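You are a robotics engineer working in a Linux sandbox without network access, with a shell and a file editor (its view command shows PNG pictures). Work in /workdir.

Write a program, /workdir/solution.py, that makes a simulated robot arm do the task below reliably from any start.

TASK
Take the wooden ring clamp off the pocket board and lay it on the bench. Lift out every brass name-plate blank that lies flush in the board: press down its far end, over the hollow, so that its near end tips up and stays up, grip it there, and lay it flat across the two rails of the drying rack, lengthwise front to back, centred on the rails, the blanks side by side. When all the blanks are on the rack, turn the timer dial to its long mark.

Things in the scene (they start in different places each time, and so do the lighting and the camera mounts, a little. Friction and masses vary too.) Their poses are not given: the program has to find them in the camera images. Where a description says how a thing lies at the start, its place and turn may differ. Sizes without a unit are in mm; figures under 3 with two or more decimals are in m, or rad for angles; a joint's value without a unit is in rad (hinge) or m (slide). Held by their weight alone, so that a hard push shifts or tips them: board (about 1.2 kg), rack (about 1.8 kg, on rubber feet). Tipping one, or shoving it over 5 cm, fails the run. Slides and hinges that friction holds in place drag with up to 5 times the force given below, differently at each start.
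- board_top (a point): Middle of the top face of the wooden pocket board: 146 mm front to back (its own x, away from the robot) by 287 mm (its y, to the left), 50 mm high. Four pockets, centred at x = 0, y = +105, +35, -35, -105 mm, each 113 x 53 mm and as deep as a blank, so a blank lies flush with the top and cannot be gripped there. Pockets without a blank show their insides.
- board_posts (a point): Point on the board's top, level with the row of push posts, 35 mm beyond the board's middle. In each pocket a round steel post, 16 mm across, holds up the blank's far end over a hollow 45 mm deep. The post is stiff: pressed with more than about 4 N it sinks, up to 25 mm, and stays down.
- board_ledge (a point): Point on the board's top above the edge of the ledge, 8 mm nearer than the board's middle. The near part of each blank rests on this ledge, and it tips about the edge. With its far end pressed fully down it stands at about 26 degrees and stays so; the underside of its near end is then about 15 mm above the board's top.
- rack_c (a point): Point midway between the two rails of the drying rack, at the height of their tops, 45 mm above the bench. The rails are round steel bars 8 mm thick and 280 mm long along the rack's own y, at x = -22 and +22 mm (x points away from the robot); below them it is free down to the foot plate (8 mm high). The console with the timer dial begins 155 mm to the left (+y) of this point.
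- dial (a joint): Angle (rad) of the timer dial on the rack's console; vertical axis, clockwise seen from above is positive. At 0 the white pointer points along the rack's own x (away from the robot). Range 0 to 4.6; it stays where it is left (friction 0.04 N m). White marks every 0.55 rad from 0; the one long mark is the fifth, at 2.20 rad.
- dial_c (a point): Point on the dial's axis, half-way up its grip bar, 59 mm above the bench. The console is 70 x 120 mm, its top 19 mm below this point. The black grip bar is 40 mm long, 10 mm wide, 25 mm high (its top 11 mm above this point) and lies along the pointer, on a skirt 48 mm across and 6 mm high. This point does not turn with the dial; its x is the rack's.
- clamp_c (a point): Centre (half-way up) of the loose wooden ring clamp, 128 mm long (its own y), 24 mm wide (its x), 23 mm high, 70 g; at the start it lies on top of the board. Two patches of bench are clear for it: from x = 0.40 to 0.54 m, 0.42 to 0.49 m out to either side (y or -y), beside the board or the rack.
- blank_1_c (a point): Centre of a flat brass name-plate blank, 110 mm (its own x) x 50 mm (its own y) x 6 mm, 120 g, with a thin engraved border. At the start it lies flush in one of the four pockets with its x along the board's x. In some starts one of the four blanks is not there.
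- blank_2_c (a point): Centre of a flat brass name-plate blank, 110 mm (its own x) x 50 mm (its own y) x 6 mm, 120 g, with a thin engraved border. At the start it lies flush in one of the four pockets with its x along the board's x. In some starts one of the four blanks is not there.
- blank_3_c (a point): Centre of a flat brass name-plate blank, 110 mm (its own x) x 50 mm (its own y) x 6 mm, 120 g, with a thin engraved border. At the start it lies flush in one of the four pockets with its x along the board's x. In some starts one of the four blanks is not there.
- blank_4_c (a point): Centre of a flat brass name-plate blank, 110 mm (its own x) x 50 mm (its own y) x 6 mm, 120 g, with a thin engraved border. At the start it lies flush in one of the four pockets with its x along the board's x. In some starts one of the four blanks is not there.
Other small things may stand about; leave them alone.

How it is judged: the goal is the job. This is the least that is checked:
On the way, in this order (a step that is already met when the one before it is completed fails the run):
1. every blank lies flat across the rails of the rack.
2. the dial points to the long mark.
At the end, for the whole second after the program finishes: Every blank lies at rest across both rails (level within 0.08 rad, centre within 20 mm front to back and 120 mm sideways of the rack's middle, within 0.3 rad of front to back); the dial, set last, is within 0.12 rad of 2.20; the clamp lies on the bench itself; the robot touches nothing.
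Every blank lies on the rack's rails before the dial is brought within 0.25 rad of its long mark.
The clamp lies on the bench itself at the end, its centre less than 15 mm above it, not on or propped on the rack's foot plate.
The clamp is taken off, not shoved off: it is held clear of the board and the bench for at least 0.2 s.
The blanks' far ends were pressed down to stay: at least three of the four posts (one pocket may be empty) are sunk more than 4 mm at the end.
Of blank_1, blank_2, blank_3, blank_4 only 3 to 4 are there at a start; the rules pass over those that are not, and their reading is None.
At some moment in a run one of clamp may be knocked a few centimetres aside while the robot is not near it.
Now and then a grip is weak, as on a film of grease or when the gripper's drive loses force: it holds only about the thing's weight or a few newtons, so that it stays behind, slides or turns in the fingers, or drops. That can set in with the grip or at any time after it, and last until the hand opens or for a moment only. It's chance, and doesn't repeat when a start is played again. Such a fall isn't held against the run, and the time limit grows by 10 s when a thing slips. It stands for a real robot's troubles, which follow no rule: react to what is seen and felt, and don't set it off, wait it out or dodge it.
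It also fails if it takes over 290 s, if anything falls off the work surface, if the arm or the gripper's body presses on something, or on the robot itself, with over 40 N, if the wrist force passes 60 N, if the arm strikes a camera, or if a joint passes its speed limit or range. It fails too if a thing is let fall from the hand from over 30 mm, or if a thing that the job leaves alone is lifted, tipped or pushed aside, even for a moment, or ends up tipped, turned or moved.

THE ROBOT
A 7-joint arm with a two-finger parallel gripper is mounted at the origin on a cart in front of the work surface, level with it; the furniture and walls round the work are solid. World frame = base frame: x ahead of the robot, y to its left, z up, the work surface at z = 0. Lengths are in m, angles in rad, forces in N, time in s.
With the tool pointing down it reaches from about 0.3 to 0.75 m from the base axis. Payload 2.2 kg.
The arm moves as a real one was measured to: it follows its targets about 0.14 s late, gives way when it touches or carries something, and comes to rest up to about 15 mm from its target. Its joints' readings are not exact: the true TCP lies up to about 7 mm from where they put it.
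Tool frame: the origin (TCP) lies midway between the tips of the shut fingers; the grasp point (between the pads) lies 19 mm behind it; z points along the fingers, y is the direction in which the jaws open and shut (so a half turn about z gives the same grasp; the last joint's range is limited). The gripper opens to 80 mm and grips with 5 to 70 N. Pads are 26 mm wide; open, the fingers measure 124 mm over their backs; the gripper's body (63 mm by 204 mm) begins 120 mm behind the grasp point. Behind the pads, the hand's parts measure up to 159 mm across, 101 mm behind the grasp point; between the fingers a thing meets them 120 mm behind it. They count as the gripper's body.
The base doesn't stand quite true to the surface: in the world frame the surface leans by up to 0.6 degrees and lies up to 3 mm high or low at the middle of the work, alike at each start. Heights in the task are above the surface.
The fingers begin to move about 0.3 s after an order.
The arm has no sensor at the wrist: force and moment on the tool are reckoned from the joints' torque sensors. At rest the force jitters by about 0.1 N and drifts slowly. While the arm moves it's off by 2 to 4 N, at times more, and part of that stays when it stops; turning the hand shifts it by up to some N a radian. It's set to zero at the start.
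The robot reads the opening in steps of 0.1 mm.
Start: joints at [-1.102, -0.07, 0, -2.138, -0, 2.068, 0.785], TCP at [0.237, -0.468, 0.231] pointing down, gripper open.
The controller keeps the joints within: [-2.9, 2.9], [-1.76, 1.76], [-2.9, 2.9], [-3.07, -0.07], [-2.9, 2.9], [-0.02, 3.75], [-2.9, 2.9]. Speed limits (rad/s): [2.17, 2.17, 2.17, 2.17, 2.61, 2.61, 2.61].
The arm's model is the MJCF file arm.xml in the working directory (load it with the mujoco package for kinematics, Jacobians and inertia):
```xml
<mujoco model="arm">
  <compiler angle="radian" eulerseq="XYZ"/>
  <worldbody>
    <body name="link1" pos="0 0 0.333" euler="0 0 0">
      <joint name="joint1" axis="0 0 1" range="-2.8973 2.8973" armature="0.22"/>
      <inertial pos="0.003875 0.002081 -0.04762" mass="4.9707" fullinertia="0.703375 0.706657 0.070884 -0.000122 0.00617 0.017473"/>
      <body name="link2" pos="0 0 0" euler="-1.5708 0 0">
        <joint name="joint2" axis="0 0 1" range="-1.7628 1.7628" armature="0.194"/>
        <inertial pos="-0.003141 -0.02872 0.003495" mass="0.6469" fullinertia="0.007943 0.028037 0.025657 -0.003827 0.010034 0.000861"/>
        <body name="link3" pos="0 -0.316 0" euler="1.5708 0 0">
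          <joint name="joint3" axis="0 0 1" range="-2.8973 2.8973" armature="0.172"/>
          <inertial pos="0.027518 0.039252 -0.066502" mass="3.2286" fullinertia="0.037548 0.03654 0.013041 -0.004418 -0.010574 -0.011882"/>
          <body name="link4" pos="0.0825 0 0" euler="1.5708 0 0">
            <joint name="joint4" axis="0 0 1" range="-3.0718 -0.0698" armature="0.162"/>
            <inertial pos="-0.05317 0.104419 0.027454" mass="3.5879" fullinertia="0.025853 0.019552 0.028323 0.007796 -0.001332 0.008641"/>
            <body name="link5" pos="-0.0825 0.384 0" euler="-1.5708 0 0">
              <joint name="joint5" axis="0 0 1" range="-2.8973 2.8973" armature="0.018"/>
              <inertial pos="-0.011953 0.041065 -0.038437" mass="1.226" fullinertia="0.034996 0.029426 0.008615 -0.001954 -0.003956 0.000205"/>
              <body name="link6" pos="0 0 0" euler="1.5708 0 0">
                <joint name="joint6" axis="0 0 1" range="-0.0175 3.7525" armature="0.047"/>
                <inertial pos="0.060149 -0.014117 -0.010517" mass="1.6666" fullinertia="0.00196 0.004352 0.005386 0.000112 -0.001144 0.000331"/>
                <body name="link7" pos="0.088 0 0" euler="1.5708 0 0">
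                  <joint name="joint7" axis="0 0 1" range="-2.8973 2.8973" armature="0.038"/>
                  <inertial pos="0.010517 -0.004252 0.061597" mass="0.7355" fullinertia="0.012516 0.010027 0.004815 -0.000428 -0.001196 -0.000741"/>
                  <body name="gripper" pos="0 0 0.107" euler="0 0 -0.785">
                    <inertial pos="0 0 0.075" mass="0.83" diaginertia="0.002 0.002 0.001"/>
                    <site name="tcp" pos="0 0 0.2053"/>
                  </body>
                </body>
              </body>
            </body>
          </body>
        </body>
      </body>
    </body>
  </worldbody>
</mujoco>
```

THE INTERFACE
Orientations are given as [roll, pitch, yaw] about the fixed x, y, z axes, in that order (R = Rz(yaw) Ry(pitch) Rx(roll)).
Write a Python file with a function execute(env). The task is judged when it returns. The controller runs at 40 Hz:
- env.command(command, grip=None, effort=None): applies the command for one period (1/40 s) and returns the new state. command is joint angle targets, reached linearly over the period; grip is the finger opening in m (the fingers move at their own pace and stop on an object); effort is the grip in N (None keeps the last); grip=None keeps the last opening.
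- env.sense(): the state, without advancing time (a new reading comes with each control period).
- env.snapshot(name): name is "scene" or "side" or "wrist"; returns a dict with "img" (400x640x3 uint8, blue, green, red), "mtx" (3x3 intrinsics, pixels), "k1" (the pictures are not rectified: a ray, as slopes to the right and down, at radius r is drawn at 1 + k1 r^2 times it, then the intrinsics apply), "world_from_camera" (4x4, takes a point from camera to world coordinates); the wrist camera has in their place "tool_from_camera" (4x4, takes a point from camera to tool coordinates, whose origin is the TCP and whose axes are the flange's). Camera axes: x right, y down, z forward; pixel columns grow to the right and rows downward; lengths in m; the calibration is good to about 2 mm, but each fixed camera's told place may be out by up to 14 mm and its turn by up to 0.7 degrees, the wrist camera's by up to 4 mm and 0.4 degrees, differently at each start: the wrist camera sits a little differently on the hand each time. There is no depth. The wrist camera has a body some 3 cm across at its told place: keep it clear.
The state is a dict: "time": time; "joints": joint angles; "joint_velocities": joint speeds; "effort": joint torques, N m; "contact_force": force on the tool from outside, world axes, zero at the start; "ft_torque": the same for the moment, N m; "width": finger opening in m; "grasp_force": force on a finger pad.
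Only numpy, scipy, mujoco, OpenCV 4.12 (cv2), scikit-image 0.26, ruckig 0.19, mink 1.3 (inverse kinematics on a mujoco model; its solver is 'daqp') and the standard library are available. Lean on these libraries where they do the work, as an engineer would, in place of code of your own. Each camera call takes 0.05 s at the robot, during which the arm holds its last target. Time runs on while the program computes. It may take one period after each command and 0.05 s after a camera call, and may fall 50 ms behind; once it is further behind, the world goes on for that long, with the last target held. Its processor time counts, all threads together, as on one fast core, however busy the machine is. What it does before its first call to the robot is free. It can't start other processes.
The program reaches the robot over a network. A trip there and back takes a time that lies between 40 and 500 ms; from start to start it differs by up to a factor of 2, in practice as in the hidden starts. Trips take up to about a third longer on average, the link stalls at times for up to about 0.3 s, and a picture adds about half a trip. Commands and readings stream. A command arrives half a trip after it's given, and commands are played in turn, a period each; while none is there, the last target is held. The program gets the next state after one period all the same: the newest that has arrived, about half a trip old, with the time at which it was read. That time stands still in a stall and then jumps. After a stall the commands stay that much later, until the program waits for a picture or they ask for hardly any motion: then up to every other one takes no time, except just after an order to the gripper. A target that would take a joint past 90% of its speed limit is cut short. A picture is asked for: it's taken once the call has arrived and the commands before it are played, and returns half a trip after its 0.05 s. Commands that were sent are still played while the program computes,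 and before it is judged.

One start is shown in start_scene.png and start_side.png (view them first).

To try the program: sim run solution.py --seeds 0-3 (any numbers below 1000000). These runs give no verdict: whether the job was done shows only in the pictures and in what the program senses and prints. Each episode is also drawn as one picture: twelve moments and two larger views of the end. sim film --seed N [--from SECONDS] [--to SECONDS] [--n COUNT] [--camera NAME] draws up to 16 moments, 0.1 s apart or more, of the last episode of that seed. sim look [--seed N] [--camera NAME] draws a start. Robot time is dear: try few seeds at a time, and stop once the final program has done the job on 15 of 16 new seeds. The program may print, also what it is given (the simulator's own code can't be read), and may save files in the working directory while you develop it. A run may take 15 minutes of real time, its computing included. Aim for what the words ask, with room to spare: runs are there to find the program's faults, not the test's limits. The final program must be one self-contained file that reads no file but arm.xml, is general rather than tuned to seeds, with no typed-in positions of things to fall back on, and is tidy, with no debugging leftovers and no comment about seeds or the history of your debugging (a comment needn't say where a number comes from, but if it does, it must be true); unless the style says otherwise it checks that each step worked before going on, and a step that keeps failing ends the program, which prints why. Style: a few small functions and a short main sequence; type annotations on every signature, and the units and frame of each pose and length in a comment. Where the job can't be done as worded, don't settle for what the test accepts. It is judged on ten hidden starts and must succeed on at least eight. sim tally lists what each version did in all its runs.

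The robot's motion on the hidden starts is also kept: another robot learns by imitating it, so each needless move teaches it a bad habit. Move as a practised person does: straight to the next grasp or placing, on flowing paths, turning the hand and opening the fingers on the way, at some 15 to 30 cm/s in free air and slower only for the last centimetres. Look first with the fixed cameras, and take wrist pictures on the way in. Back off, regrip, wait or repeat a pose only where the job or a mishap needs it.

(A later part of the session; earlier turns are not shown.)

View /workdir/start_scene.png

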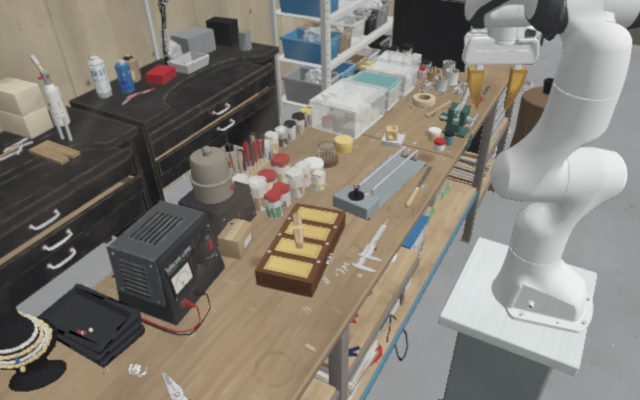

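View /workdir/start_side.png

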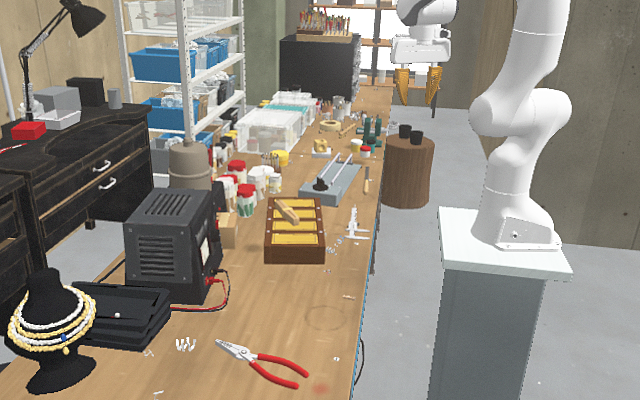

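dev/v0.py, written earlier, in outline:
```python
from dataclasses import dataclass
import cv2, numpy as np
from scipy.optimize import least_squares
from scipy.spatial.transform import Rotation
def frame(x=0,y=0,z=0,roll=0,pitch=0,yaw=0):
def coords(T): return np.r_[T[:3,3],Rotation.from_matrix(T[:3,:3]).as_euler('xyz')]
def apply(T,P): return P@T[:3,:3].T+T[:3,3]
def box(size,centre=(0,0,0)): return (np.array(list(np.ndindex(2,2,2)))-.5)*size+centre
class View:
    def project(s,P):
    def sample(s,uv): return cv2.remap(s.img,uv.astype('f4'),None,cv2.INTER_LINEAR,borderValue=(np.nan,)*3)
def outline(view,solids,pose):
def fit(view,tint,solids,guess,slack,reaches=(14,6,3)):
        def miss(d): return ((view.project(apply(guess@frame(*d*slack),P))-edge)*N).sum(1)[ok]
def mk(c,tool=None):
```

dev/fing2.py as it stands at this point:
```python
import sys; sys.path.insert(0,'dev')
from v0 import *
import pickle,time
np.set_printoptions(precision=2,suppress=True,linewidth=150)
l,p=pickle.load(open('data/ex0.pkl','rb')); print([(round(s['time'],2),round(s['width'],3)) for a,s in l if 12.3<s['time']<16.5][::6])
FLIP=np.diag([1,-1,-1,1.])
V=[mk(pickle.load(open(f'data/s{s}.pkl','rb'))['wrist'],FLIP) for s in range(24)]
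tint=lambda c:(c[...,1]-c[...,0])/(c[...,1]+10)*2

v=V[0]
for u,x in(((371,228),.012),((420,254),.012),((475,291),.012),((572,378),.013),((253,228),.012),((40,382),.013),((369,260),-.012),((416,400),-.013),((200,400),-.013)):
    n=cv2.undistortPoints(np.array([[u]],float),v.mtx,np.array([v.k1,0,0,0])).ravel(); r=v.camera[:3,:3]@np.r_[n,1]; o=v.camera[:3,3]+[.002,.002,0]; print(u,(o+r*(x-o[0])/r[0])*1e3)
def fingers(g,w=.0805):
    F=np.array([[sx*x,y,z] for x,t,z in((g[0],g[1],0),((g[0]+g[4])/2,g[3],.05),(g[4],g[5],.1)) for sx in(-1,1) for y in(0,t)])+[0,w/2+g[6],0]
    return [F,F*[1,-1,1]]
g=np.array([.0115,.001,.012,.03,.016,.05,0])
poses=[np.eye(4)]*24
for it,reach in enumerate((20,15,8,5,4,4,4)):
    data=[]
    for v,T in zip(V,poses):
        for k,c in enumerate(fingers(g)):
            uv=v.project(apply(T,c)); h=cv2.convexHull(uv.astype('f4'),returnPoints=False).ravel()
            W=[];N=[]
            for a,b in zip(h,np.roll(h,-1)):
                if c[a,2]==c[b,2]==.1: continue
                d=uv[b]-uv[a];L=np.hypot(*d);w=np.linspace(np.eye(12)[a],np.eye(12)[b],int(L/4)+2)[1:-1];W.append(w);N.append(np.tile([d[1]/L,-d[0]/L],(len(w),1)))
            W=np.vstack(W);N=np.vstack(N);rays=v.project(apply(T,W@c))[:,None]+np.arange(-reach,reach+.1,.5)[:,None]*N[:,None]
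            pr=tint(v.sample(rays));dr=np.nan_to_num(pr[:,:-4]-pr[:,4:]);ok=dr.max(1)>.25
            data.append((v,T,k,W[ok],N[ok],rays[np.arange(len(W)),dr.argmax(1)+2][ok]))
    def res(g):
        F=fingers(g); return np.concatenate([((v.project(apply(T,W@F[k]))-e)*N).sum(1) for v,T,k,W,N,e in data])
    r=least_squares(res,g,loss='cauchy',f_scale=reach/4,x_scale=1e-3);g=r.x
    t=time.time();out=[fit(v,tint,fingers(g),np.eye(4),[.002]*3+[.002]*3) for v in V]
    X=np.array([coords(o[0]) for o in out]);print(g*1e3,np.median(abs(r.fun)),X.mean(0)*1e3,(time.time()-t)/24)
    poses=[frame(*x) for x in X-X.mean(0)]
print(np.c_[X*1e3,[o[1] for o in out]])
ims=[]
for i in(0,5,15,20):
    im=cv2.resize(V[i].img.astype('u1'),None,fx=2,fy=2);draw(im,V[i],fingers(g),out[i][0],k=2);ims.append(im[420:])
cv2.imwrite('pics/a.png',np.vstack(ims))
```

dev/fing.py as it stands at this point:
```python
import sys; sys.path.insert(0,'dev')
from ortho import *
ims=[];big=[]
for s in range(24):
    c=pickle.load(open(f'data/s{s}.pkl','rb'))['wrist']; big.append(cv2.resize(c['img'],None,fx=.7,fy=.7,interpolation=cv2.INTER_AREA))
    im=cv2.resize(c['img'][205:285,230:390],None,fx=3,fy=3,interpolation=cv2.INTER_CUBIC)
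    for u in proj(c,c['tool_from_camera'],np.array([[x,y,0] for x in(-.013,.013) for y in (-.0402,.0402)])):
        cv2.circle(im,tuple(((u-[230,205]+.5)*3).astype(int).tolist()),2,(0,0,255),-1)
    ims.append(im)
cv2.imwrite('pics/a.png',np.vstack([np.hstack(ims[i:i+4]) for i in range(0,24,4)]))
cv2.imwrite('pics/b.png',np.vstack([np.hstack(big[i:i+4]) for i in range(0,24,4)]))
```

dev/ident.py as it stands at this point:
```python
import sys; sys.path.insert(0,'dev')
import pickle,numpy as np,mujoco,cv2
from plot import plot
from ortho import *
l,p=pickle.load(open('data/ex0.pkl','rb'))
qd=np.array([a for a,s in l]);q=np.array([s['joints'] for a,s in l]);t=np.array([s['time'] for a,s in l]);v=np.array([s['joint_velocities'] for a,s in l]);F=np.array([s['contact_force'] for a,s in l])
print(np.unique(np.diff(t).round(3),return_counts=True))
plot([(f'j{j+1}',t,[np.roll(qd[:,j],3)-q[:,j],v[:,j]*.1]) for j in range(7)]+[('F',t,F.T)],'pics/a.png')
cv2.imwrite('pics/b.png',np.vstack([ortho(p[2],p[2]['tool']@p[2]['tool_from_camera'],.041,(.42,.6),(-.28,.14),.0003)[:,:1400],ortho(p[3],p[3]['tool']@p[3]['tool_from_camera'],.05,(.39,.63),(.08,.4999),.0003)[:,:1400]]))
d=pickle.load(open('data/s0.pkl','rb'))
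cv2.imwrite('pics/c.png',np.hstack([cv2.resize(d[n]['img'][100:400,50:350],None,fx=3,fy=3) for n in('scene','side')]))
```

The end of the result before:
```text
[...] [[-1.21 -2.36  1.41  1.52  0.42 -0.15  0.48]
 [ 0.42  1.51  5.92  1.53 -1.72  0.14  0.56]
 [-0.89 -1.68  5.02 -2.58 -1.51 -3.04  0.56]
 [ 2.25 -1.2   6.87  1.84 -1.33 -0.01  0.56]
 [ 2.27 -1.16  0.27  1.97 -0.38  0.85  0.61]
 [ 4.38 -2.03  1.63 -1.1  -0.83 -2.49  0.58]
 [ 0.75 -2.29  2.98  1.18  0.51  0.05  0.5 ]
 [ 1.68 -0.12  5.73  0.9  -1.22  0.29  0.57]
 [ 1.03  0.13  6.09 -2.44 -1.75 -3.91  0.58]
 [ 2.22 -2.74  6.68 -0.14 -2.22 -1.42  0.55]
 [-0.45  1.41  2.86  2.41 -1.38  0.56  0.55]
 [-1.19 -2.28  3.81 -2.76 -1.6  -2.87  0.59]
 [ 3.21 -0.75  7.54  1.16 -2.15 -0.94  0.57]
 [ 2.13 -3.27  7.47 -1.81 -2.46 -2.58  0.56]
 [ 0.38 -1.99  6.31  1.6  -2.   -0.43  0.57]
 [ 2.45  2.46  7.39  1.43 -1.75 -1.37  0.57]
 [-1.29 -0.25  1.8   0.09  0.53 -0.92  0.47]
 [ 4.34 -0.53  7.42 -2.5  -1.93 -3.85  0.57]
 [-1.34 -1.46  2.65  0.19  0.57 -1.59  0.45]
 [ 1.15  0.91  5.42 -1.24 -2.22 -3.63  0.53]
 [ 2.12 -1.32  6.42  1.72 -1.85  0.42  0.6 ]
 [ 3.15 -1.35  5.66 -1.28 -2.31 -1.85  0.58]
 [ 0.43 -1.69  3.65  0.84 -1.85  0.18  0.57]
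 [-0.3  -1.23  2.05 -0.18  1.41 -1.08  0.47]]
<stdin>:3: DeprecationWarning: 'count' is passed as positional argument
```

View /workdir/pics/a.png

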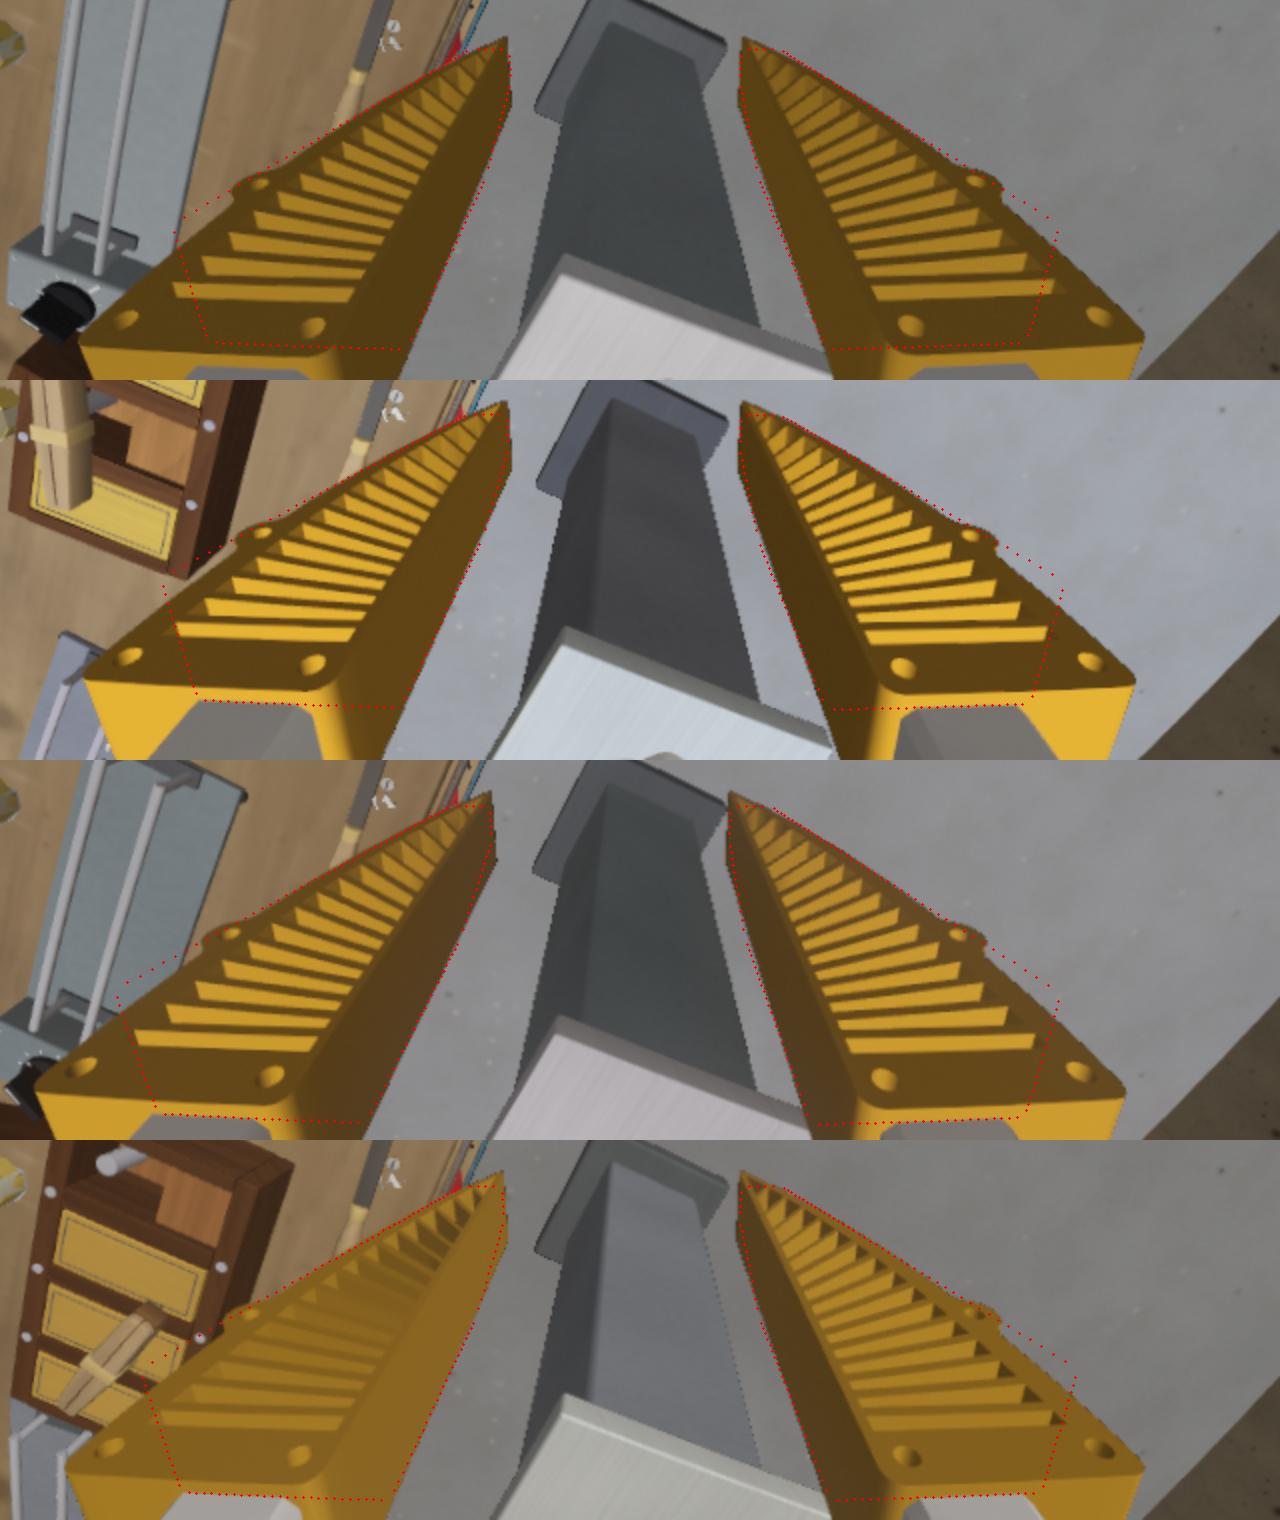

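```bash
cd /workdir; python - <<'E'
import re
s=open('dev/fing2.py').read()
s=re.sub(r"\nv=V\[0\].*?poses=","""
def fingers(g,w=.0805):
    F=np.array([[sx*g[5],y,z] for t,z in((.0005,g[0]),(g[1],.04),(g[2],.075),(g[3],g[4])) for sx in(-1,1) for y in(0,t)])+[0,w/2+g[6],0]
    return [F,F*[1,-1,1]]
g=np.array([.002,.02,.032,.037,.124,.0125,0])
poses=""",s,count=1,flags=re.S).replace('(20,15,8,5,4,4,4)','(8,6,5,4,4,4)').replace('np.eye(12)','np.eye(16)').replace('c[a,2]==c[b,2]==.1','c[a,2]==c[b,2]>1')
s=s.replace("poses=[np.eye(4)]*24","poses=[fit(v,tint,fingers(g),np.eye(4),[.002]*3+[.002]*3)[0] for v in V]").replace("X-X.mean(0)]","X-X.mean(0)*[0,0,1,0,0,0]]")
open('dev/fing2.py','w').write(s)
E
python dev/fing2.py 2>&1 | tail -30
```

View /workdir/pics/a.png

```text
[  3.39  19.55  32.44  38.81 123.01  13.02  -0.52] 0.4965827792782649 [-0.29 -0.96  0.25 -0.49  0.83  0.01] 0.01010588804880778
[  3.89  19.5   32.37  38.97 123.15  12.99  -0.53] 0.3006181012000996 [-0.26 -0.96  0.   -0.55  0.29  0.02] 0.00999098022778829
[  3.95  19.55  32.31  39.05 123.08  12.98  -0.54] 0.08848392493762339 [-0.25 -0.96  0.   -0.52  0.16  0.02] 0.009729524453481039
[  3.96  19.57  32.27  39.08 123.06  12.98  -0.54] 0.03278999655419716 [-0.25 -0.96  0.01 -0.52  0.11  0.05] 0.009289562702178955
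[  3.96  19.56  32.25  39.09 123.05  12.98  -0.54] 0.013620151171188406 [-0.24 -0.95  0.   -0.5   0.09  0.04] 0.009017000595728556
[  3.97  19.58  32.26  39.1  123.05  12.97  -0.55] 0.007848561925953096 [-0.24 -0.95  0.   -0.5   0.08  0.06] 0.009447971979777018
[[-1.8  -2.18  0.41  3.23  0.19  2.16  0.92]
 [-1.24  1.6  -0.18  1.04  0.36  1.86  0.95]
 [-2.6  -1.67 -1.34 -2.6  -0.48 -1.43  0.94]
 [ 0.53 -1.12  0.84  1.55  0.52  0.8   0.95]
 [ 0.9  -1.09 -3.87  1.32  1.24  2.49  0.94]
 [ 3.01 -2.04 -2.57 -0.86 -0.35 -1.69  0.94]
 [ 0.19 -2.23  2.12  1.71  0.57  0.96  0.93]
 [ 0.06 -0.1   0.1  -0.08  1.64  1.8   0.93]
 [-0.67  0.21 -0.01 -3.1   0.53 -1.74  0.95]
 [ 0.42 -2.74  0.14 -1.52 -2.04 -0.23  0.92]
 [-1.97  1.49 -2.67  2.02 -0.42  1.89  0.94]
 [-2.87 -2.35 -2.16 -3.84  0.84 -1.13  0.92]
 [ 1.58 -0.67  1.64  1.46  0.29 -0.4   0.95]
 [ 0.29 -3.26  0.87 -3.24 -1.64 -1.29  0.9 ]
 [-1.36 -1.96 -0.19  0.96 -0.9   0.33  0.94]
 [ 0.85  2.62  1.78  1.45  2.66  0.59  0.93]
 [-1.72 -0.5   1.27 -2.03  0.58 -0.74  0.95]
 [ 2.65 -0.51  1.68 -3.22  0.3  -2.2   0.93]
 [-1.84 -1.62  1.94 -0.88 -0.46 -1.23  0.94]
 [-0.51  0.99 -0.87 -1.3  -2.49 -1.86  0.94]
 [ 0.47 -1.23  0.73  1.34  1.4   1.06  0.92]
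 [ 1.62 -1.31  0.19 -2.17 -0.88  0.67  0.93]
 [-1.1  -1.67 -2.2  -0.17 -1.77  1.83  0.95]
 [-0.62 -1.53  2.45 -2.97  2.14 -1.17  0.93]]
```

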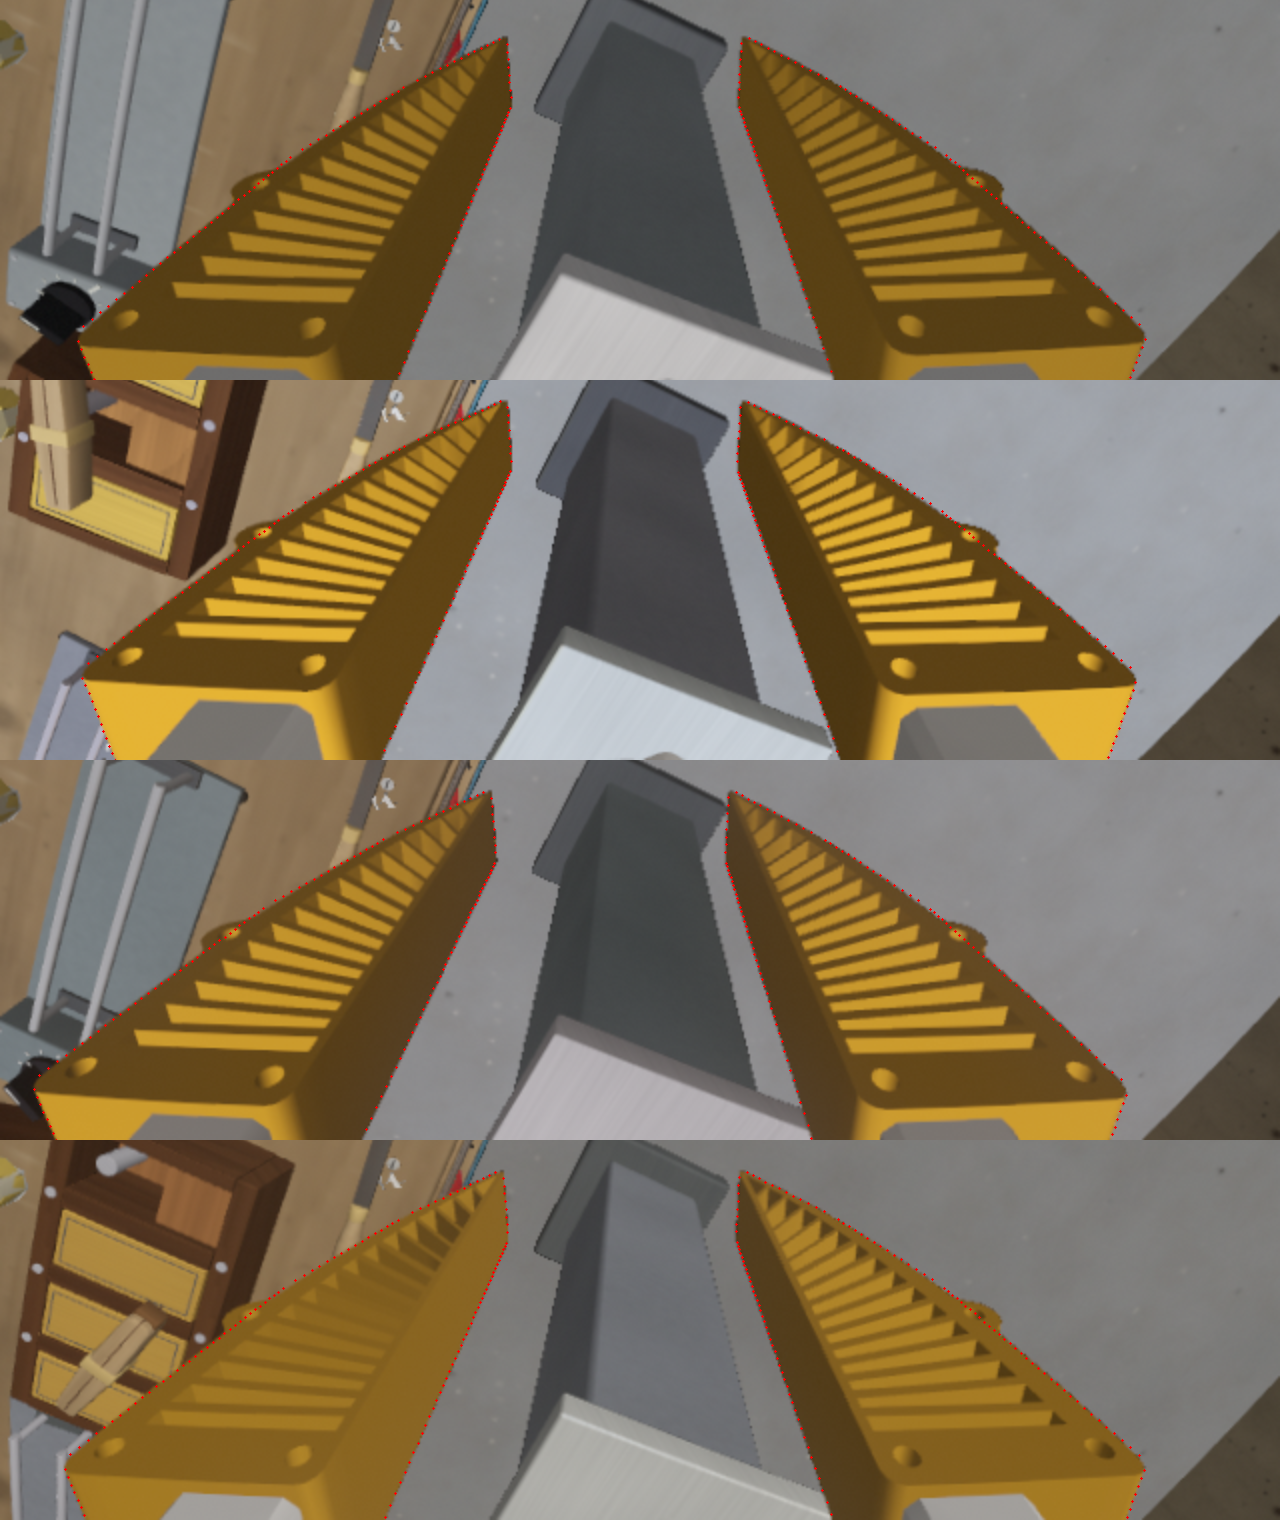

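```bash
cd /workdir; cat > dev/v1.py <<'E'
import sys; sys.path.insert(0,'dev')
from v0 import *
import pickle,time
np.set_printoptions(precision=2,suppress=True,linewidth=170)
FLIP=np.diag([1,-1,-1,1.])
brass=lambda c:c@np.float32([-1,2,-1])/60
paint=lambda c:((c[...,0]-c[...,2])/(c[...,1]+10)*2.5+1).clip(0,1)*((c[...,1]-40)/30).clip(0,1)
walnut=lambda c:((c[...,2]-c[...,1])/(c[...,2]+10)*5-1).clip(0,1)
def search(view,tint,size,around,extent,yaws,cell):
    best=(-9,None); k=np.round(np.array(size[::-1])/cell/2).astype(int)*2+1; rim=k+2*round(.008/cell+.5)
    g=np.moveaxis(np.mgrid[-extent[0]:extent[0]:cell,-extent[1]:extent[1]:cell,0:1][...,0],0,-1)
    flat=np.nan_to_num(tint(view.sample(view.project(apply(around,g))))).astype('f4')
    for yaw in yaws:
        M=cv2.getRotationMatrix2D((extent[1]/cell,extent[0]/cell),-np.degrees(yaw),1)
        t=cv2.warpAffine(flat,M,flat.shape[::-1])
        a=cv2.blur(t,k); s=(a-cv2.blur(t,rim))/(1-k.prod()/rim.prod())+a
        i=np.unravel_index(s.argmax(),s.shape)
        if s[i]>best[0]: best=(s[i],around@frame(yaw=yaw)@frame(*g[i]))
    return best[1],best[0]/2
BOARD=[box((.146,.287,.05),(0,0,-.025))]
BL=[box((.11,.05,0),(0,y,0)) for y in(-.105,-.035,.035,.105)]
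RACK=[box((.12,.375,.005),(0,.0375,-.0395)),box((.12,.07,.037),(0,.19,-.0235))]
if __name__=='__main__':
  ims=[]
  for s in range(24):
    d=pickle.load(open(f'data/s{s}.pkl','rb'));v=mk(d['scene']);t=time.time()
    b,sb=search(v,lambda c:np.maximum(walnut(c),(brass(c)*2-.5).clip(0,1)),(.16,.32),frame(.52,0,.03),(.25,.6),np.arange(-.6,.61,.05),.004)
    b2,qb=fit(v,walnut,BOARD,b@frame(z=.02),[.02,.02,0,0,0,.1],(8,4,3))
    r,sr=search(v,paint,(.125,.39),frame(.52,0,.015),(.25,.6),np.arange(-.6,.61,.05),.004)
    r2,qr=fit(v,paint,RACK,r@frame(y=-.0375,z=.03),[.02,.02,0,0,0,.1],(8,4,3))
    print(s,coords(b2)[[0,1,5]]*100,'%.2f %.2f'%(sb,qb),coords(r2)[[0,1,5]]*100,'%.2f %.2f  %.3f'%(sr,qr,time.time()-t))
    im=cv2.resize(d['scene']['img'],None,fx=1.5,fy=1.5);draw(im,v,BOARD+BL,b2,k=1.5);draw(im,v,RACK,r2,k=1.5);ims.append(im[180:510,280:660])
  cv2.imwrite('pics/a.png',np.vstack([np.hstack(ims[i:i+5]) for i in range(4,24,5)]))
  ims=[]
  for s in (1,3,12,14,16,19,20,22):
    c=pickle.load(open(f'data/s{s}.pkl','rb'))['wrist']['img'][50:350,:200].astype('f4')
    B,G,R=np.moveaxis(c,-1,0)
    ims.append(np.vstack([c]+[np.repeat(x[...,None],3,2).clip(0,1)*255 for x in(brass(c)/1.5,walnut(c),(B/G-.4)/.4,B/150)]))
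  cv2.imwrite('pics/b.png',np.hstack(ims))
E
python dev/v1.py
```

View /workdir/pics/a.png

View /workdir/pics/b.png

```text
0 [ 50.3   26.87 -20.  ] 0.25 0.00 [ 51.79 -14.97   4.18] 0.72 0.75  0.032
1 [ 38.42 -63.41 -60.  ] 0.29 0.00 [52.92 12.22 -2.48] 0.73 0.72  0.034
2 [54.16 28.78  7.66] 0.35 0.35 [ 44.99 -28.62 -11.17] 0.71 0.74  0.037
3 [ 52.86 -28.76   5.99] 0.29 0.34 [53.53 12.52 -7.06] 0.71 0.74  0.036
4 [53.86 13.01 -4.94] 0.32 0.22 [ 50.06 -32.24  -7.38] 0.73 0.82  0.034
5 [ 55.01 -27.57   7.27] 0.36 0.51 [53.15 19.17 -9.8 ] 0.71 0.80  0.039
6 [53.79 17.61 -1.75] 0.28 0.11 [ 54.78 -24.42  -3.56] 0.73 0.70  0.035
7 [ 49.34 -14.71 -20.91] 0.34 0.16 [52.83 17.76  6.76] 0.72 0.71  0.034
8 [50.69 19.7  29.13] 0.30 0.27 [ 51.71 -27.28  -2.8 ] 0.72 0.80  0.039
9 [ 51.41 -13.39  15.33] 0.40 0.51 [54.3  27.11 10.01] 0.71 0.78  0.032
10 [51.82 23.23 25.38] 0.34 0.37 [ 52.24 -25.24   7.38] 0.74 0.79  0.032
11 [50.94 10.22 -6.3 ] 0.33 0.56 [ 48.47 -31.45  -8.07] 0.76 0.77  0.036
12 [ 38.42 -63.41 -60.  ] 0.19 0.00 [51.66 24.87 -8.97] 0.75 0.80  0.030
13 [ 50.26 -13.19   5.59] 0.39 0.75 [ 52.87  20.61 -11.82] 0.74 0.76  0.038
14 [ 58.36 -29.88  55.  ] 0.21 0.00 [56.4   7.21  5.46] 0.72 0.77  0.030
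15 [51.06 31.93 34.17] 0.38 0.42 [ 50.64 -11.76  -4.85] 0.70 0.73  0.035
16 [ 50.37 -28.1   22.62] 0.36 0.44 [48.75 21.21  7.63] 0.71 0.72  0.034
17 [52.64 22.03 11.27] 0.40 0.53 [ 51.04 -19.86   3.34] 0.78 0.78  0.033
18 [53.64 30.93 -4.38] 0.33 0.40 [ 50.38 -28.66  -9.62] 0.74 0.75  0.034
19 [ 51.97 -29.64  14.41] 0.40 0.53 [53.46 22.65  1.67] 0.72 0.80  0.035
20 [75.57  0.72 -4.03] 0.21 0.08 [53.58 18.03 11.57] 0.73 0.75  0.034
21 [ 52.93  26.5  -15.4 ] 0.37 0.55 [ 49.85 -14.25  -9.96] 0.74 0.77  0.039
22 [ 51.21 -26.21  10.  ] 0.29 0.00 [50.78 23.99  7.76] 0.70 0.75  0.030
23 [48.73 17.62 27.64] 0.29 0.48 [ 49.5  -31.1   -7.52] 0.75 0.78  0.035
[ WARN:0@1.231] global loadsave.cpp:1063 imwrite_ Unsupported depth image for selected encoder is fallbacked to CV_8U.
```

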